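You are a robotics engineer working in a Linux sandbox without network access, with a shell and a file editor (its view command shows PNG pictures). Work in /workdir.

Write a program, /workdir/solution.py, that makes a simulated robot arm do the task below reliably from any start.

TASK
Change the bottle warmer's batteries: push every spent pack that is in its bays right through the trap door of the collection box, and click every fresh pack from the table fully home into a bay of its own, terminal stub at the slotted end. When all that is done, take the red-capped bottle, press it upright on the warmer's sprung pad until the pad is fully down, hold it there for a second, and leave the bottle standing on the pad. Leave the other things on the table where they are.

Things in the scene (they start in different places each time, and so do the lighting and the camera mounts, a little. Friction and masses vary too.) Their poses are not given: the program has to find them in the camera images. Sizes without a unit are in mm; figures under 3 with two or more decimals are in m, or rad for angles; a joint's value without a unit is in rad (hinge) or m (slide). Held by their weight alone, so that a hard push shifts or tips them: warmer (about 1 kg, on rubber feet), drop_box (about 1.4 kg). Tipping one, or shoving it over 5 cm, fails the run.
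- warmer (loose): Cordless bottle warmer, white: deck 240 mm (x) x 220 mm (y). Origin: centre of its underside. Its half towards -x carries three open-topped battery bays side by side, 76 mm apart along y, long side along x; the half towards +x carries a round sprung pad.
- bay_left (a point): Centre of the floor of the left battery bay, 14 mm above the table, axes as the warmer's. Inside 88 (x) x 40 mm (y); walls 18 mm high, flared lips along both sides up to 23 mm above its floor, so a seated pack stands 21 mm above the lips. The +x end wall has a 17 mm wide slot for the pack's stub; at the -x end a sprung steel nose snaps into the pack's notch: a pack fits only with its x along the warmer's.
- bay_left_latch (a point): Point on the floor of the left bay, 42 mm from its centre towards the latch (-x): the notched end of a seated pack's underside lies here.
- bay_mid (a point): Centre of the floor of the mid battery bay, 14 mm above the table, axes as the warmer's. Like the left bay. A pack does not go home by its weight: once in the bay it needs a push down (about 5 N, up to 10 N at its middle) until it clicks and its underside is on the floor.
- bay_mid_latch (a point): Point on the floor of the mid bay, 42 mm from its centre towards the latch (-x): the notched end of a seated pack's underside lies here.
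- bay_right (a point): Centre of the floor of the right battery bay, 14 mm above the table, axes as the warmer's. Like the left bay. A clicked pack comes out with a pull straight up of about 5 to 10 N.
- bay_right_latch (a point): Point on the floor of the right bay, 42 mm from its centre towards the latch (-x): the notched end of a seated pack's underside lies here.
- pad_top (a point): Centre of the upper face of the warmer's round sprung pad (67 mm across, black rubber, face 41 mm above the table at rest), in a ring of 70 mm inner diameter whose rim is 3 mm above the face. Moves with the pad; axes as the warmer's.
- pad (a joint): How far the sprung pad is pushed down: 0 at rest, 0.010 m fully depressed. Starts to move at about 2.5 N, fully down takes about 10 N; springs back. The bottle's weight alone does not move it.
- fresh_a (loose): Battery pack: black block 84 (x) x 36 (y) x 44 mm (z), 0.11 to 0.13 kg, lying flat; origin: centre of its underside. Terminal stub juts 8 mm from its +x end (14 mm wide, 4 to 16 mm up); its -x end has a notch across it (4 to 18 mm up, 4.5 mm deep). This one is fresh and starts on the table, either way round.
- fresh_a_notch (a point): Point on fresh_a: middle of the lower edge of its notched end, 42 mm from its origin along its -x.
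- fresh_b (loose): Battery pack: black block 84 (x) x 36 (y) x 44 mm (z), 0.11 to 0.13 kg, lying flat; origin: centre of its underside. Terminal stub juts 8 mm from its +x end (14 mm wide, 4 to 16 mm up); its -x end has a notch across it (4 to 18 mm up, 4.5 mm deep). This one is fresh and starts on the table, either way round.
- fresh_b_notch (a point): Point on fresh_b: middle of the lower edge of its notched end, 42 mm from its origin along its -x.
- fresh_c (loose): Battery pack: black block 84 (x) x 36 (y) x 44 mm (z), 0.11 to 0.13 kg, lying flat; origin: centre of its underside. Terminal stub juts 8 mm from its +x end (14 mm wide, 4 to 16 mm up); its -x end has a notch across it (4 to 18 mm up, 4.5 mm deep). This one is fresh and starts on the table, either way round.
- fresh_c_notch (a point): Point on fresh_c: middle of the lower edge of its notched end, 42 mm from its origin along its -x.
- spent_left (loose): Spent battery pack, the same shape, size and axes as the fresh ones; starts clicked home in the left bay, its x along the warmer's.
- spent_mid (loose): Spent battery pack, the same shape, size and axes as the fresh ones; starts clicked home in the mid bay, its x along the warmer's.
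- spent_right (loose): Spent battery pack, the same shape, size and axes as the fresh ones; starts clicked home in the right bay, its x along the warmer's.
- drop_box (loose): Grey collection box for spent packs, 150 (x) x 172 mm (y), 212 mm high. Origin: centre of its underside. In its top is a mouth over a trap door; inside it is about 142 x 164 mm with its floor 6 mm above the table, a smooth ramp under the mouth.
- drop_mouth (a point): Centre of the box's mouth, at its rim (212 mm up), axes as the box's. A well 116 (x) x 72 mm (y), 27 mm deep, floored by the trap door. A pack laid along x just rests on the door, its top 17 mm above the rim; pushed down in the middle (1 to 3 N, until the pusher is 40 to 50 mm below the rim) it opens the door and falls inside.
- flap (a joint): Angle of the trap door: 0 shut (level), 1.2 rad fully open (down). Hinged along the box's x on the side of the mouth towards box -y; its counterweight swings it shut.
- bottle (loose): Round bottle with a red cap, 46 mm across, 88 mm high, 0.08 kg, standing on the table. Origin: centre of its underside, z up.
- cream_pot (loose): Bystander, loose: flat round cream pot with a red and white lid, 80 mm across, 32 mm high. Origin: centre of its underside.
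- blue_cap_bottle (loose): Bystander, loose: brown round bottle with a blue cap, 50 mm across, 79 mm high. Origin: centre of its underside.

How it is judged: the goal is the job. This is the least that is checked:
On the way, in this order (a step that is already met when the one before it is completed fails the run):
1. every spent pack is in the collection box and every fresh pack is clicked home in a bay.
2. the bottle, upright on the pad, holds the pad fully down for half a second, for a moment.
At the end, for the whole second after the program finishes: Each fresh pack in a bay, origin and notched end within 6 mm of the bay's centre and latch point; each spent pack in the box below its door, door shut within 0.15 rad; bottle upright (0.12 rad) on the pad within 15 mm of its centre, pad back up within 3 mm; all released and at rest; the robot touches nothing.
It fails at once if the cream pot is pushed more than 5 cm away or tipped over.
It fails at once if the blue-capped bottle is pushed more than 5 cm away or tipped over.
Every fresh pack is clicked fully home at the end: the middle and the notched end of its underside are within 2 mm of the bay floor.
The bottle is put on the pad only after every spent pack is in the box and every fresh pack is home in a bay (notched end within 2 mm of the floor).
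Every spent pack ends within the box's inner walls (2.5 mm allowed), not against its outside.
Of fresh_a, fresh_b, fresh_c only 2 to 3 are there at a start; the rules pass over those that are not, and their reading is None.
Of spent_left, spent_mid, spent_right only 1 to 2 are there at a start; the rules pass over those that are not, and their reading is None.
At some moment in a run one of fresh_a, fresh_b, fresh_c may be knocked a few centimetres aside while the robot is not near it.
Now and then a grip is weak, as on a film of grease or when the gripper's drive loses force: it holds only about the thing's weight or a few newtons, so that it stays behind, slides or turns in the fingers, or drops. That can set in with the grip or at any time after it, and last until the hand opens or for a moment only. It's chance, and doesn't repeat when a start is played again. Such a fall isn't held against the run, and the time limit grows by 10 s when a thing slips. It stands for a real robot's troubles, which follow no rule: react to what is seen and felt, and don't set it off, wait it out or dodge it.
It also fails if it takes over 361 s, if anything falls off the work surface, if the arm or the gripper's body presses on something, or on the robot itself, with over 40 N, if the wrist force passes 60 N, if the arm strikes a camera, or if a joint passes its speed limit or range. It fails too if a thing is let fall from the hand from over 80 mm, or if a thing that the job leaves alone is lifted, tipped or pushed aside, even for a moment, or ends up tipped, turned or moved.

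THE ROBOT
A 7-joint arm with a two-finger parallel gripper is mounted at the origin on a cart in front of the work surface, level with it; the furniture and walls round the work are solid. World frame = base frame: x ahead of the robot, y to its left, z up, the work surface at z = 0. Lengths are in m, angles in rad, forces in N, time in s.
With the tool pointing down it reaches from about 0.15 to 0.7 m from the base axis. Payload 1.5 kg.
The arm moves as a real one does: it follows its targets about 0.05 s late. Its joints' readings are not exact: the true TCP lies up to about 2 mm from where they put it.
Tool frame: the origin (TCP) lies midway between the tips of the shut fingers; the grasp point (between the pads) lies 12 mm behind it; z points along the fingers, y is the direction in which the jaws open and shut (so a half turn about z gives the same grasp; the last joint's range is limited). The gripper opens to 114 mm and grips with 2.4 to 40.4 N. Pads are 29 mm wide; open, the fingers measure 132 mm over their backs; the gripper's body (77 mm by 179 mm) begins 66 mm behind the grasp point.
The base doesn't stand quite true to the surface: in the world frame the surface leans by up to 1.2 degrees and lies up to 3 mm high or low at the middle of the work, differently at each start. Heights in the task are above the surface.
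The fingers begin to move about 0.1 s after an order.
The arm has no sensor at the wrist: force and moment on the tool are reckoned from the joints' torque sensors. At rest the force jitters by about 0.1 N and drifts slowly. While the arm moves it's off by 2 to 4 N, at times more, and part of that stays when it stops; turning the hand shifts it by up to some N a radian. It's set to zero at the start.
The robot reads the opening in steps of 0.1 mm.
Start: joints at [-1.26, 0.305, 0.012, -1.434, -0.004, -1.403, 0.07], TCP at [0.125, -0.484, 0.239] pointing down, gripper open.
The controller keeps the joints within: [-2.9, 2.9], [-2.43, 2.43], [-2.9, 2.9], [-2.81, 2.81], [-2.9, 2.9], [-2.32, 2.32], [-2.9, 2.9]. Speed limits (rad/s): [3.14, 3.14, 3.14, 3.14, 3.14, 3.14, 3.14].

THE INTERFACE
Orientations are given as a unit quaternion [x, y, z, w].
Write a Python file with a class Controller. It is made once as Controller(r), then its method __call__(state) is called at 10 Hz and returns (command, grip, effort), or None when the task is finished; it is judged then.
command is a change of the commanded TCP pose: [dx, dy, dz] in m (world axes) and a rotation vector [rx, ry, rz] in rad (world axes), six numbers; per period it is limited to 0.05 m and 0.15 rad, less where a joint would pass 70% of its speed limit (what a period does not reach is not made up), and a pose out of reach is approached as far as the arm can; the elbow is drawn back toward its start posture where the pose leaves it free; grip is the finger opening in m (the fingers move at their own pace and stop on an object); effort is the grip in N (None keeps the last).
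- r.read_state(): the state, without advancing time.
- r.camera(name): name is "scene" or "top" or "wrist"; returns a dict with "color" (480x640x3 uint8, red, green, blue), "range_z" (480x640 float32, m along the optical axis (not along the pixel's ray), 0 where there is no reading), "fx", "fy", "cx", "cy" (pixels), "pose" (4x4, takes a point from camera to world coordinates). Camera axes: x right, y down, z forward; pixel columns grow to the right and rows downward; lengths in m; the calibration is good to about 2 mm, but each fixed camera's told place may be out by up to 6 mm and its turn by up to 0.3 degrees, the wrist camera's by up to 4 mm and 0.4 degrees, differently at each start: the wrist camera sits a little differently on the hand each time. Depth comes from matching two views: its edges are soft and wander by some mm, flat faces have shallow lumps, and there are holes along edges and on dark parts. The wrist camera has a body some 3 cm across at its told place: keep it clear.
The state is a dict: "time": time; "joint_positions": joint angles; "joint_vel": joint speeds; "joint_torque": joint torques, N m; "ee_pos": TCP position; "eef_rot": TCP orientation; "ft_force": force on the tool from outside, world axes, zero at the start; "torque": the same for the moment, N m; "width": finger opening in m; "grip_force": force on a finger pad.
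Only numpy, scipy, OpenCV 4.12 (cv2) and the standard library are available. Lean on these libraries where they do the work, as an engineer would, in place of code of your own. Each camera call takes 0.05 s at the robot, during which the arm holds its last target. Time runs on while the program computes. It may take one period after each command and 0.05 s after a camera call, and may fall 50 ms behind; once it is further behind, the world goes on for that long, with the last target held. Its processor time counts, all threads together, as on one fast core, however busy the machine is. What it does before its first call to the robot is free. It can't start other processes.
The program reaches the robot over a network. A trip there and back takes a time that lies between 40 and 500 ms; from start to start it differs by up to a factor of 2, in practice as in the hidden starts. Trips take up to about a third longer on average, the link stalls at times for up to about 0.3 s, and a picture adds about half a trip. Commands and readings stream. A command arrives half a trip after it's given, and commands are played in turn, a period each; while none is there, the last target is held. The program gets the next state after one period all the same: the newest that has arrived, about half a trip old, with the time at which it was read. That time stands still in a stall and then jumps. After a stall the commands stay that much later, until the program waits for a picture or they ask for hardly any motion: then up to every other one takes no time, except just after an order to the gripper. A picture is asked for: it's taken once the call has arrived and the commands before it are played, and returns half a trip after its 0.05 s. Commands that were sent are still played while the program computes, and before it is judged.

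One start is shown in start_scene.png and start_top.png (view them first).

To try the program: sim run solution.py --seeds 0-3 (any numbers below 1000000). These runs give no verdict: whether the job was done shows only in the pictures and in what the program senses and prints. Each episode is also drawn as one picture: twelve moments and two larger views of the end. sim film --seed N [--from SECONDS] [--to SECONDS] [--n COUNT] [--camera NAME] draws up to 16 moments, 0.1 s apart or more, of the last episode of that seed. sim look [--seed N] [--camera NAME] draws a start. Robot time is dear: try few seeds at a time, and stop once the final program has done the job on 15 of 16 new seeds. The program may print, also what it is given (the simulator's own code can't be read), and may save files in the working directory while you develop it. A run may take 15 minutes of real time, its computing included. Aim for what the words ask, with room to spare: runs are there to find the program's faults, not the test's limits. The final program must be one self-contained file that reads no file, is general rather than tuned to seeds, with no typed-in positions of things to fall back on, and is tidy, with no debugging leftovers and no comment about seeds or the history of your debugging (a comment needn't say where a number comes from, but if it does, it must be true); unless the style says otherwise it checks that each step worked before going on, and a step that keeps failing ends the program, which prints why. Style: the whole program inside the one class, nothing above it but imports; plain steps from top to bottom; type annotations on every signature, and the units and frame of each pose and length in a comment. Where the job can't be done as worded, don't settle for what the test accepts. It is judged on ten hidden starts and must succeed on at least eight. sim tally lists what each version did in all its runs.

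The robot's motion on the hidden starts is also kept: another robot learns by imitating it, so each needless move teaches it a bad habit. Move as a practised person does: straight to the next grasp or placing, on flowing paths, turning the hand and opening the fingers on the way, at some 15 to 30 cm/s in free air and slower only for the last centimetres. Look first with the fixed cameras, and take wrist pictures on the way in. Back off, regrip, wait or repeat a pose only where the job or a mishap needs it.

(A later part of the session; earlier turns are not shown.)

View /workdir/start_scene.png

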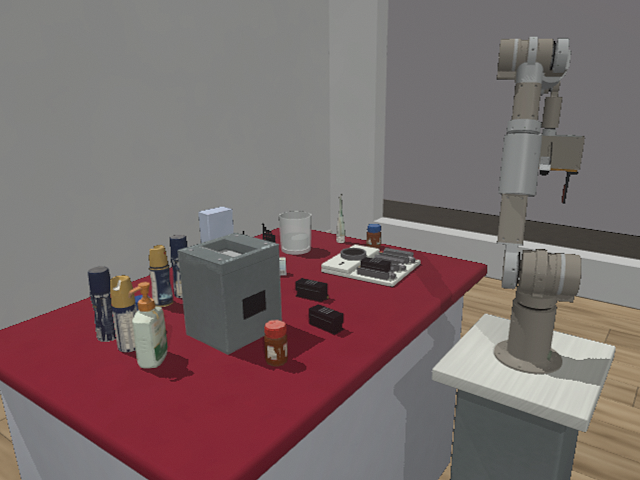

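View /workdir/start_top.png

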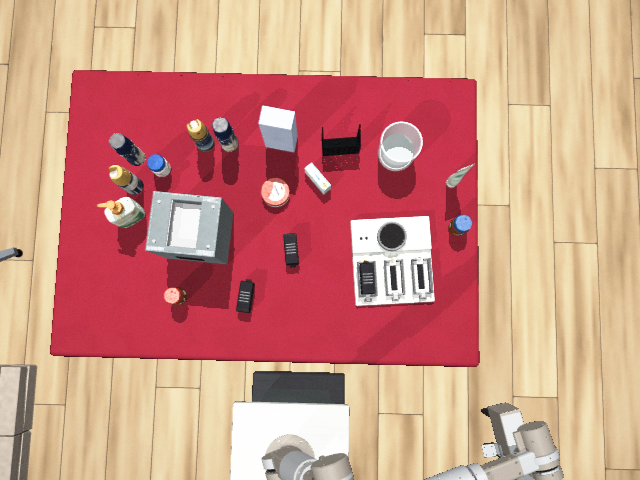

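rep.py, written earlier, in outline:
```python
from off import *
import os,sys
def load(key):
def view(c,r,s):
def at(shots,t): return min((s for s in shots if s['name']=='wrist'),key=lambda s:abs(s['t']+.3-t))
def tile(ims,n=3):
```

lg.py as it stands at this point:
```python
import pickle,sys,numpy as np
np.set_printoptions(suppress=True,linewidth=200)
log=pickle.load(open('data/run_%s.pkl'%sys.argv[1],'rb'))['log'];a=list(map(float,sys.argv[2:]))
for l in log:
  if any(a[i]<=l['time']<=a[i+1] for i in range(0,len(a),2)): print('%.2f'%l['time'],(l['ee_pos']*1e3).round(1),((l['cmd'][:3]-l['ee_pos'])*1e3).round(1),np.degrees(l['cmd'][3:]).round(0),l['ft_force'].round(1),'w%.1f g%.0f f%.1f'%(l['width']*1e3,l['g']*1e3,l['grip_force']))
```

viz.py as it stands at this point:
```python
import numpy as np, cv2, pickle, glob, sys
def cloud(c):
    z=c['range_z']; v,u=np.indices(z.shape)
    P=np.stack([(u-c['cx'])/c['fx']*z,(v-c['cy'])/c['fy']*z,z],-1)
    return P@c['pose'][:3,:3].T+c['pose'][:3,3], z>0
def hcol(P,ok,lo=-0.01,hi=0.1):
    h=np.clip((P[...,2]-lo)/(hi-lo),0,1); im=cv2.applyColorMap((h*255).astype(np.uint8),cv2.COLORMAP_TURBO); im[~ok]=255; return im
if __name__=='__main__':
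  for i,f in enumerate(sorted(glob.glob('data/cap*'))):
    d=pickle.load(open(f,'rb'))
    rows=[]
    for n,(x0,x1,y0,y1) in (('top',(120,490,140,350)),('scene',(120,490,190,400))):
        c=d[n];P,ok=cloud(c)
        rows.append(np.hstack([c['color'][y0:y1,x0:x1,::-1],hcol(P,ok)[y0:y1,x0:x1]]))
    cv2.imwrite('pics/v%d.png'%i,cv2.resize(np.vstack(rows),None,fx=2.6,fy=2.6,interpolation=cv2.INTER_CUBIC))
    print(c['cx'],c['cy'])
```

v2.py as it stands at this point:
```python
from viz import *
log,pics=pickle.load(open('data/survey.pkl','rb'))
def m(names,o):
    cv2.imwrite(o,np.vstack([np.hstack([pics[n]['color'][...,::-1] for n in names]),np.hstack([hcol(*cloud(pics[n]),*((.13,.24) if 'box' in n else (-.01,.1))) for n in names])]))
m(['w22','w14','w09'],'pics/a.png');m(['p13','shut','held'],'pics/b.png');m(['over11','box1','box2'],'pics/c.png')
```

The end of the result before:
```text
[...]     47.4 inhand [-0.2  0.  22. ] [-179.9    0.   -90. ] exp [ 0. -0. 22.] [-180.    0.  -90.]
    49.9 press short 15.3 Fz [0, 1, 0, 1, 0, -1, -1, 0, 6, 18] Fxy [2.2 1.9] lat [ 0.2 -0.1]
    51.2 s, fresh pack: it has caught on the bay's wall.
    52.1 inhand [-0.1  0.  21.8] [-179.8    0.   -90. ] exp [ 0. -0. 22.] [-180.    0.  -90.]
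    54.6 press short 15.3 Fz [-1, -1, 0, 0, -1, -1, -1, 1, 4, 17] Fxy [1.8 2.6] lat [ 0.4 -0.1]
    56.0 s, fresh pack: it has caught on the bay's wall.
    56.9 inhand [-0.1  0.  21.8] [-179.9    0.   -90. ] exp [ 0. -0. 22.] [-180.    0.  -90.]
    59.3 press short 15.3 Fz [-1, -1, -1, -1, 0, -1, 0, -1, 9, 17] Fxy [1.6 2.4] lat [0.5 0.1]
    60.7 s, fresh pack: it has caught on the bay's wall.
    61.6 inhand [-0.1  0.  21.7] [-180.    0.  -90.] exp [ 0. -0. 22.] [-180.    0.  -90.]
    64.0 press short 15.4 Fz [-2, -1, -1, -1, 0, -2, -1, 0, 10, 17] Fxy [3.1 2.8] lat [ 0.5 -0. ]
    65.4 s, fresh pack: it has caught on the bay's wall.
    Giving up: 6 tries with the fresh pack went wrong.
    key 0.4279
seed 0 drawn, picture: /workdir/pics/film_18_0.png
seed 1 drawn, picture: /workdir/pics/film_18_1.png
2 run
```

```bash
cd /workdir; cat > show.py <<'E'
from rep import *
ims=[]
for a in sys.argv[1:]:
    key,ts=a.split(':');c,r,shots,d=load(key)
    for t in ts.split(','):
        s=at(shots,float(t));im=s['shot']['color'][...,::-1].copy();cv2.putText(im,'%s %.1f'%(key,s['t']),(5,25),0,.8,(0,255,0),2);ims.append(im)
cv2.imwrite('pics/a.png',tile(ims))
E
python3 show.py 0.4016:8.3,9.8,13.7 0.4279:24.2,34.5,40,40.9,42,47.4; grep edges data/run_0.4279.txt | tail -4; python3 lg.py 0.4016 10.3 12.4
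```

View /workdir/pics/a.png

```text
56.9 edges [ 554.2 -202.1   -0.3] [ 0.3  1.  10.8] 140
56.9 edges [ 554.2 -202.1   -0.3] [ 0.3  1.  10.8] 140
61.6 edges [ 554.  -202.    -0.3] [ 0.3  1.  10.8] 139
61.6 edges [ 554.  -202.    -0.3] [ 0.3  1.  10.8] 139
10.32 [ 498.1 -237.8  152.7] [ 2.9 -0.  -7.5] [  1.  -0. -85.] [ 0.2 -0.7 -0.2] w108.0 g108 f0.0
10.42 [ 498.  -237.9  151.8] [  7.9   1.6 -16.5] [  1.  -0. -86.] [ 0.1  0.3 -0.1] w108.0 g108 f0.0
10.52 [ 498.6 -237.8  148.8] [ 13.2   3.5 -27.2] [  1.  -0. -87.] [-1.2  0.5 -1. ] w108.0 g108 f0.0
10.62 [ 503.3 -237.4  141.8] [ 13.1   4.7 -35.2] [  1.  -0. -87.] [-1.2  0.3  0.4] w108.0 g108 f0.0
10.72 [ 510.6 -236.1  130.8] [  8.3   4.3 -37.9] [  1.  -0. -88.] [-0.8 -0.5  2.4] w108.0 g108 f0.0
10.82 [ 517.7 -233.9  115.9] [  1.8   2.5 -35.1] [  1.  -0. -88.] [ 0.5 -0.7  1. ] w108.0 g108 f0.0
10.92 [ 519.6 -231.8  100.5] [ -0.    0.5 -30.5] [  1.  -0. -88.] [ 0.3  0.8 -1.4] w108.0 g108 f0.0
11.02 [ 520.7 -231.3   87.1] [ -1.1   0.1 -25.9] [  1.  -0. -88.] [ 0.3 -0.4 -0.2] w108.0 g108 f0.0
11.12 [ 520.3 -231.2   75.6] [ -0.7   0.1 -20. ] [  1.  -0. -88.] [-0.8 -0.4 -1. ] w108.0 g108 f0.0
11.22 [ 519.9 -231.1   65.8] [ -0.3   0.  -12.8] [  1.  -0. -88.] [-0.9 -0.2 -1.4] w108.0 g108 f0.0
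11.32 [ 519.6 -230.9   58.4] [ 0.  -0.2 -6.1] [  1.  -0. -88.] [ 0.9 -0.4 -0.9] w108.0 g108 f0.0
11.42 [ 519.5 -230.7   54.2] [ 0.2 -0.3 -1.9] [  1.  -0. -88.] [ 0.5  0.1 -0.8] w108.0 g108 f0.0
11.52 [ 519.6 -230.8   52.6] [ 0.1 -0.3 -0.4] [  1.  -0. -88.] [ 0.2  0.4 -0.8] w108.0 g0 f0.0
11.62 [ 519.7 -230.8   52.4] [-0.1 -0.2 -0.2] [  1.  -0. -88.] [ 0.3  0.9 -0.4] w108.0 g0 f0.0
11.72 [ 519.7 -230.8   52.4] [-0.1 -0.3 -0.2] [  1.  -0. -88.] [ 0.8  0.7 -0.4] w108.0 g0 f0.0
11.82 [ 519.1 -230.7   52.5] [ 0.6 -0.4 -0.2] [  1.  -0. -88.] [ 0.5  0.5 -0.7] w101.8 g0 f0.2
11.92 [ 518.4 -231.1   52.4] [ 1.2  0.  -0.1] [  1.  -0. -88.] [1.7 0.4 0.1] w95.5 g0 f29.3
12.02 [ 518.5 -231.1   52.3] [ 1.1  0.1 -0.1] [  1.  -0. -88.] [ 1.  -0.1  0.2] w95.5 g108 f29.3
12.12 [ 518.6 -231.1   52.3] [ 1.   0.1 -0. ] [  1.  -0. -88.] [0.8 0.2 0.7] w95.5 g108 f29.3
12.22 [ 518.6 -231.2   52.2] [1.  0.2 0. ] [  1.  -0. -88.] [0.3 0.4 0.8] w95.5 g108 f29.4
12.32 [ 519.7 -231.3   51.8] [-0.1  0.2  0.5] [  1.  -0. -88.] [ 0.5  1.4 -0.6] w101.7 g108 f0.0
```

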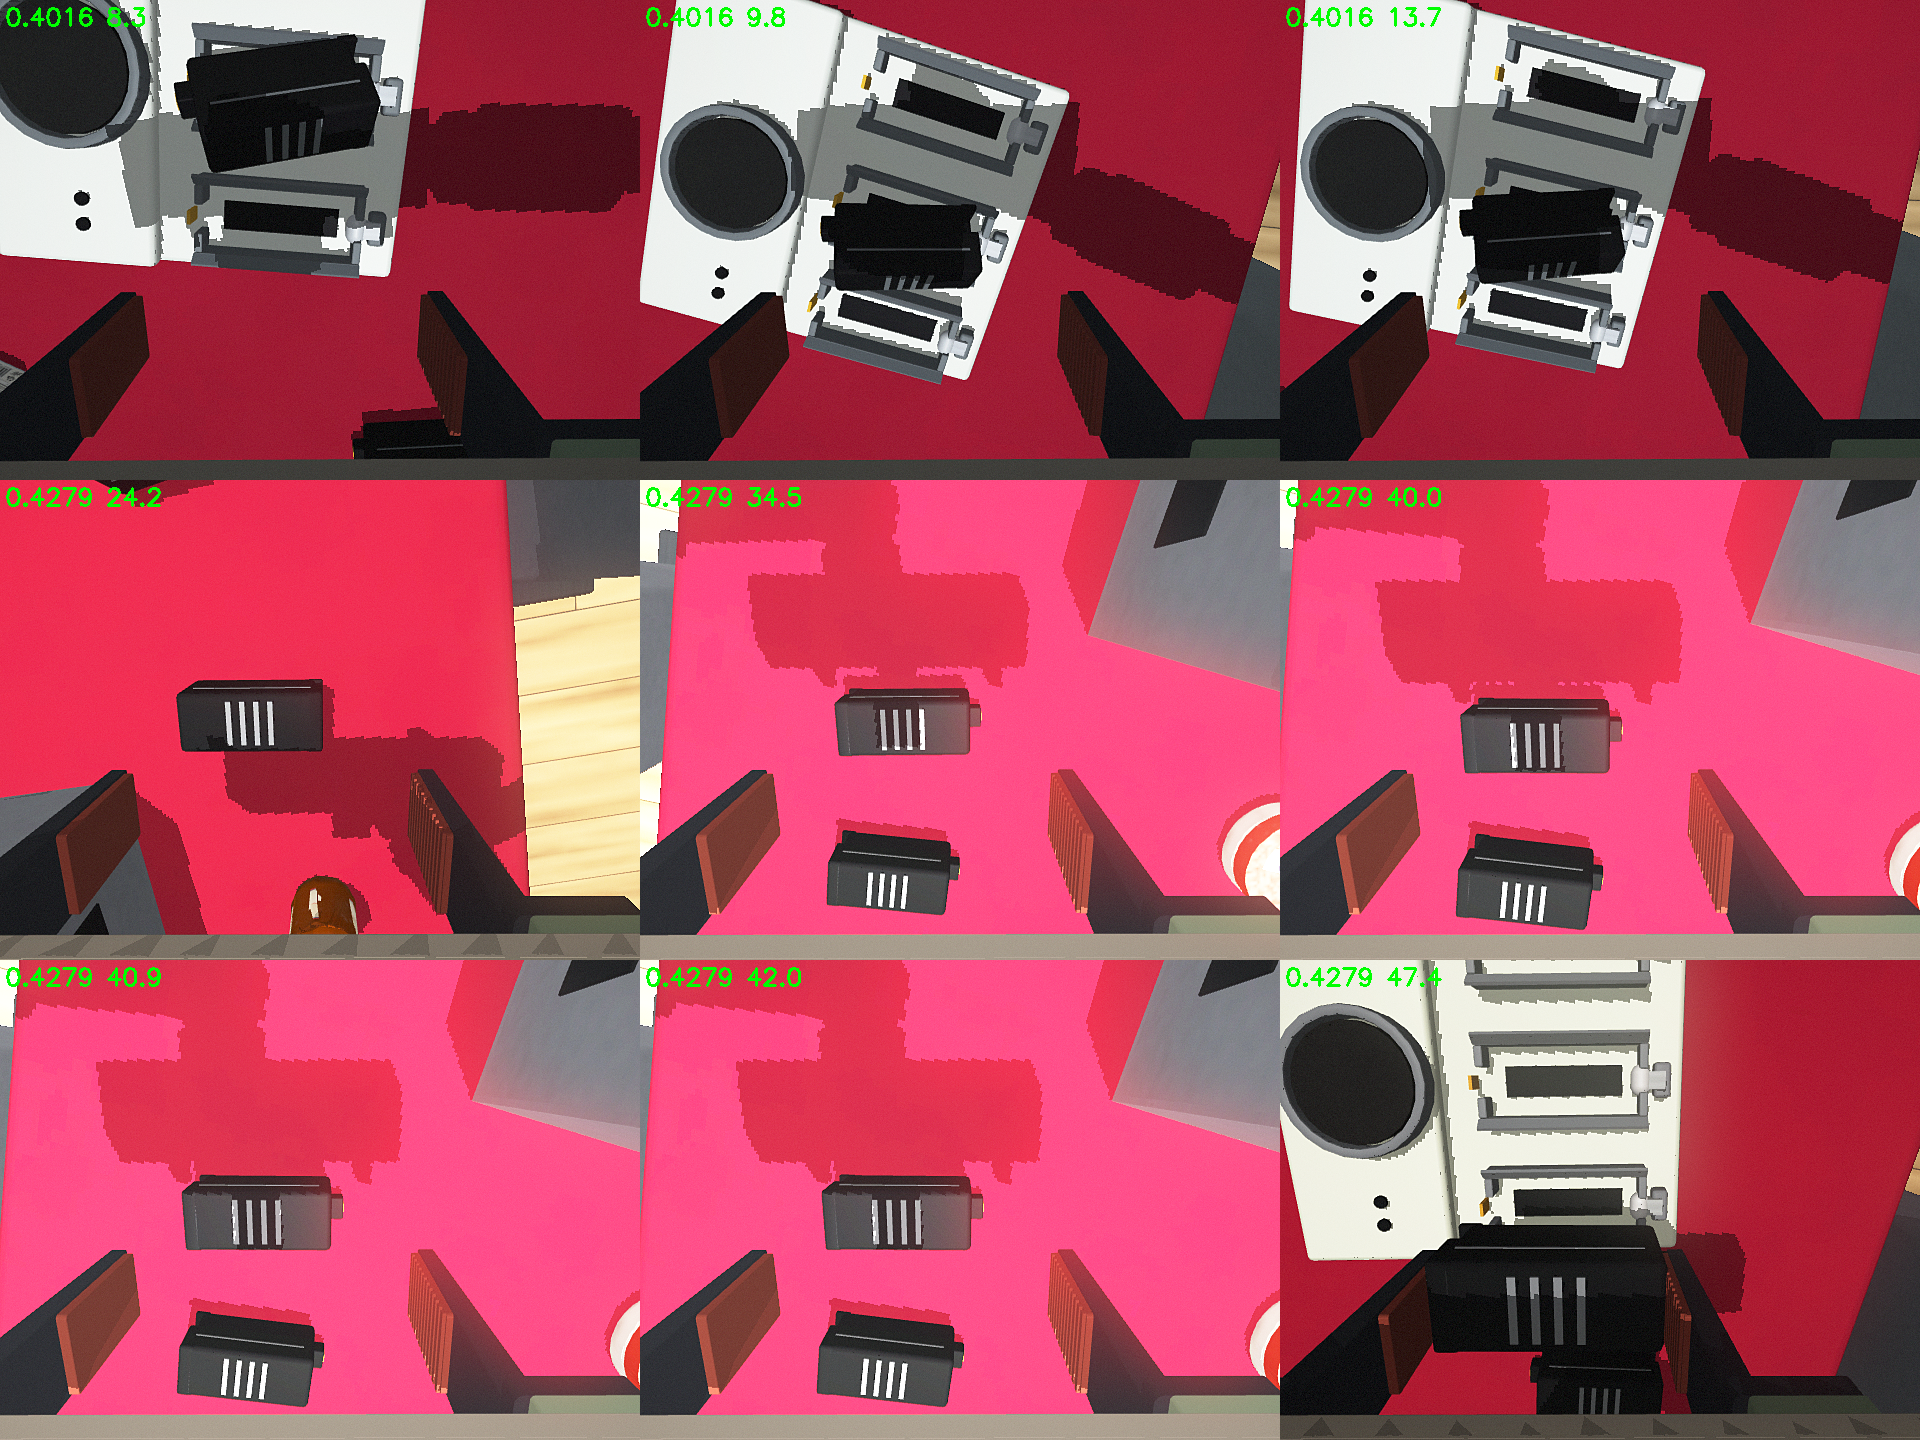

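```bash
cd /workdir; cat > v9.py <<'E'
from rep import *
import viz
c,r,shots,d=load('0.4279')
V=view(c,r,at(shots,42));print(V.shot['color'][246,322:350:2].T, (V.height[246,322:350:2]*1e3).round())
V2=view(c,r,at(shots,24.2));print(V2.shot['color'][225,316:340:2].T, (V2.height[225,316:340:2]*1e3).round())
o=c.obstacles(None)[80:250,100:320];im=cv2.applyColorMap((np.clip(o/.22,0,1)*255).astype('u1'),cv2.COLORMAP_TURBO)[::-1,::-1]
cv2.imwrite('pics/a.png',cv2.resize(im,None,fx=5,fy=5,interpolation=cv2.INTER_NEAREST))
E
python3 v9.py
```

View /workdir/pics/a.png

```text
[[134 133 142 132 115 148 145 154 150 153 128 255 255 255]
 [ 94  89  97  79  48  93  87  94  95  90  48  70  84  78]
 [ 98  92 101  83  57 101  93  99  98  97  73 145 142 141]] [43. 44. 44. 44. 42. 30. 17. 16. 17. 17. 15.  9.  1. -0.]
[[ 69  68  64  60 154 152 149 148 148 252 239 238]
 [ 44  45  35  26  30  29  29  26  29  45  46  42]
 [ 49  49  44  34  52  49  45  46  49  81  81  79]] [45. 43. 44. 30.  3. -0.  1.  1.  0. -0. -1.  2.]
```

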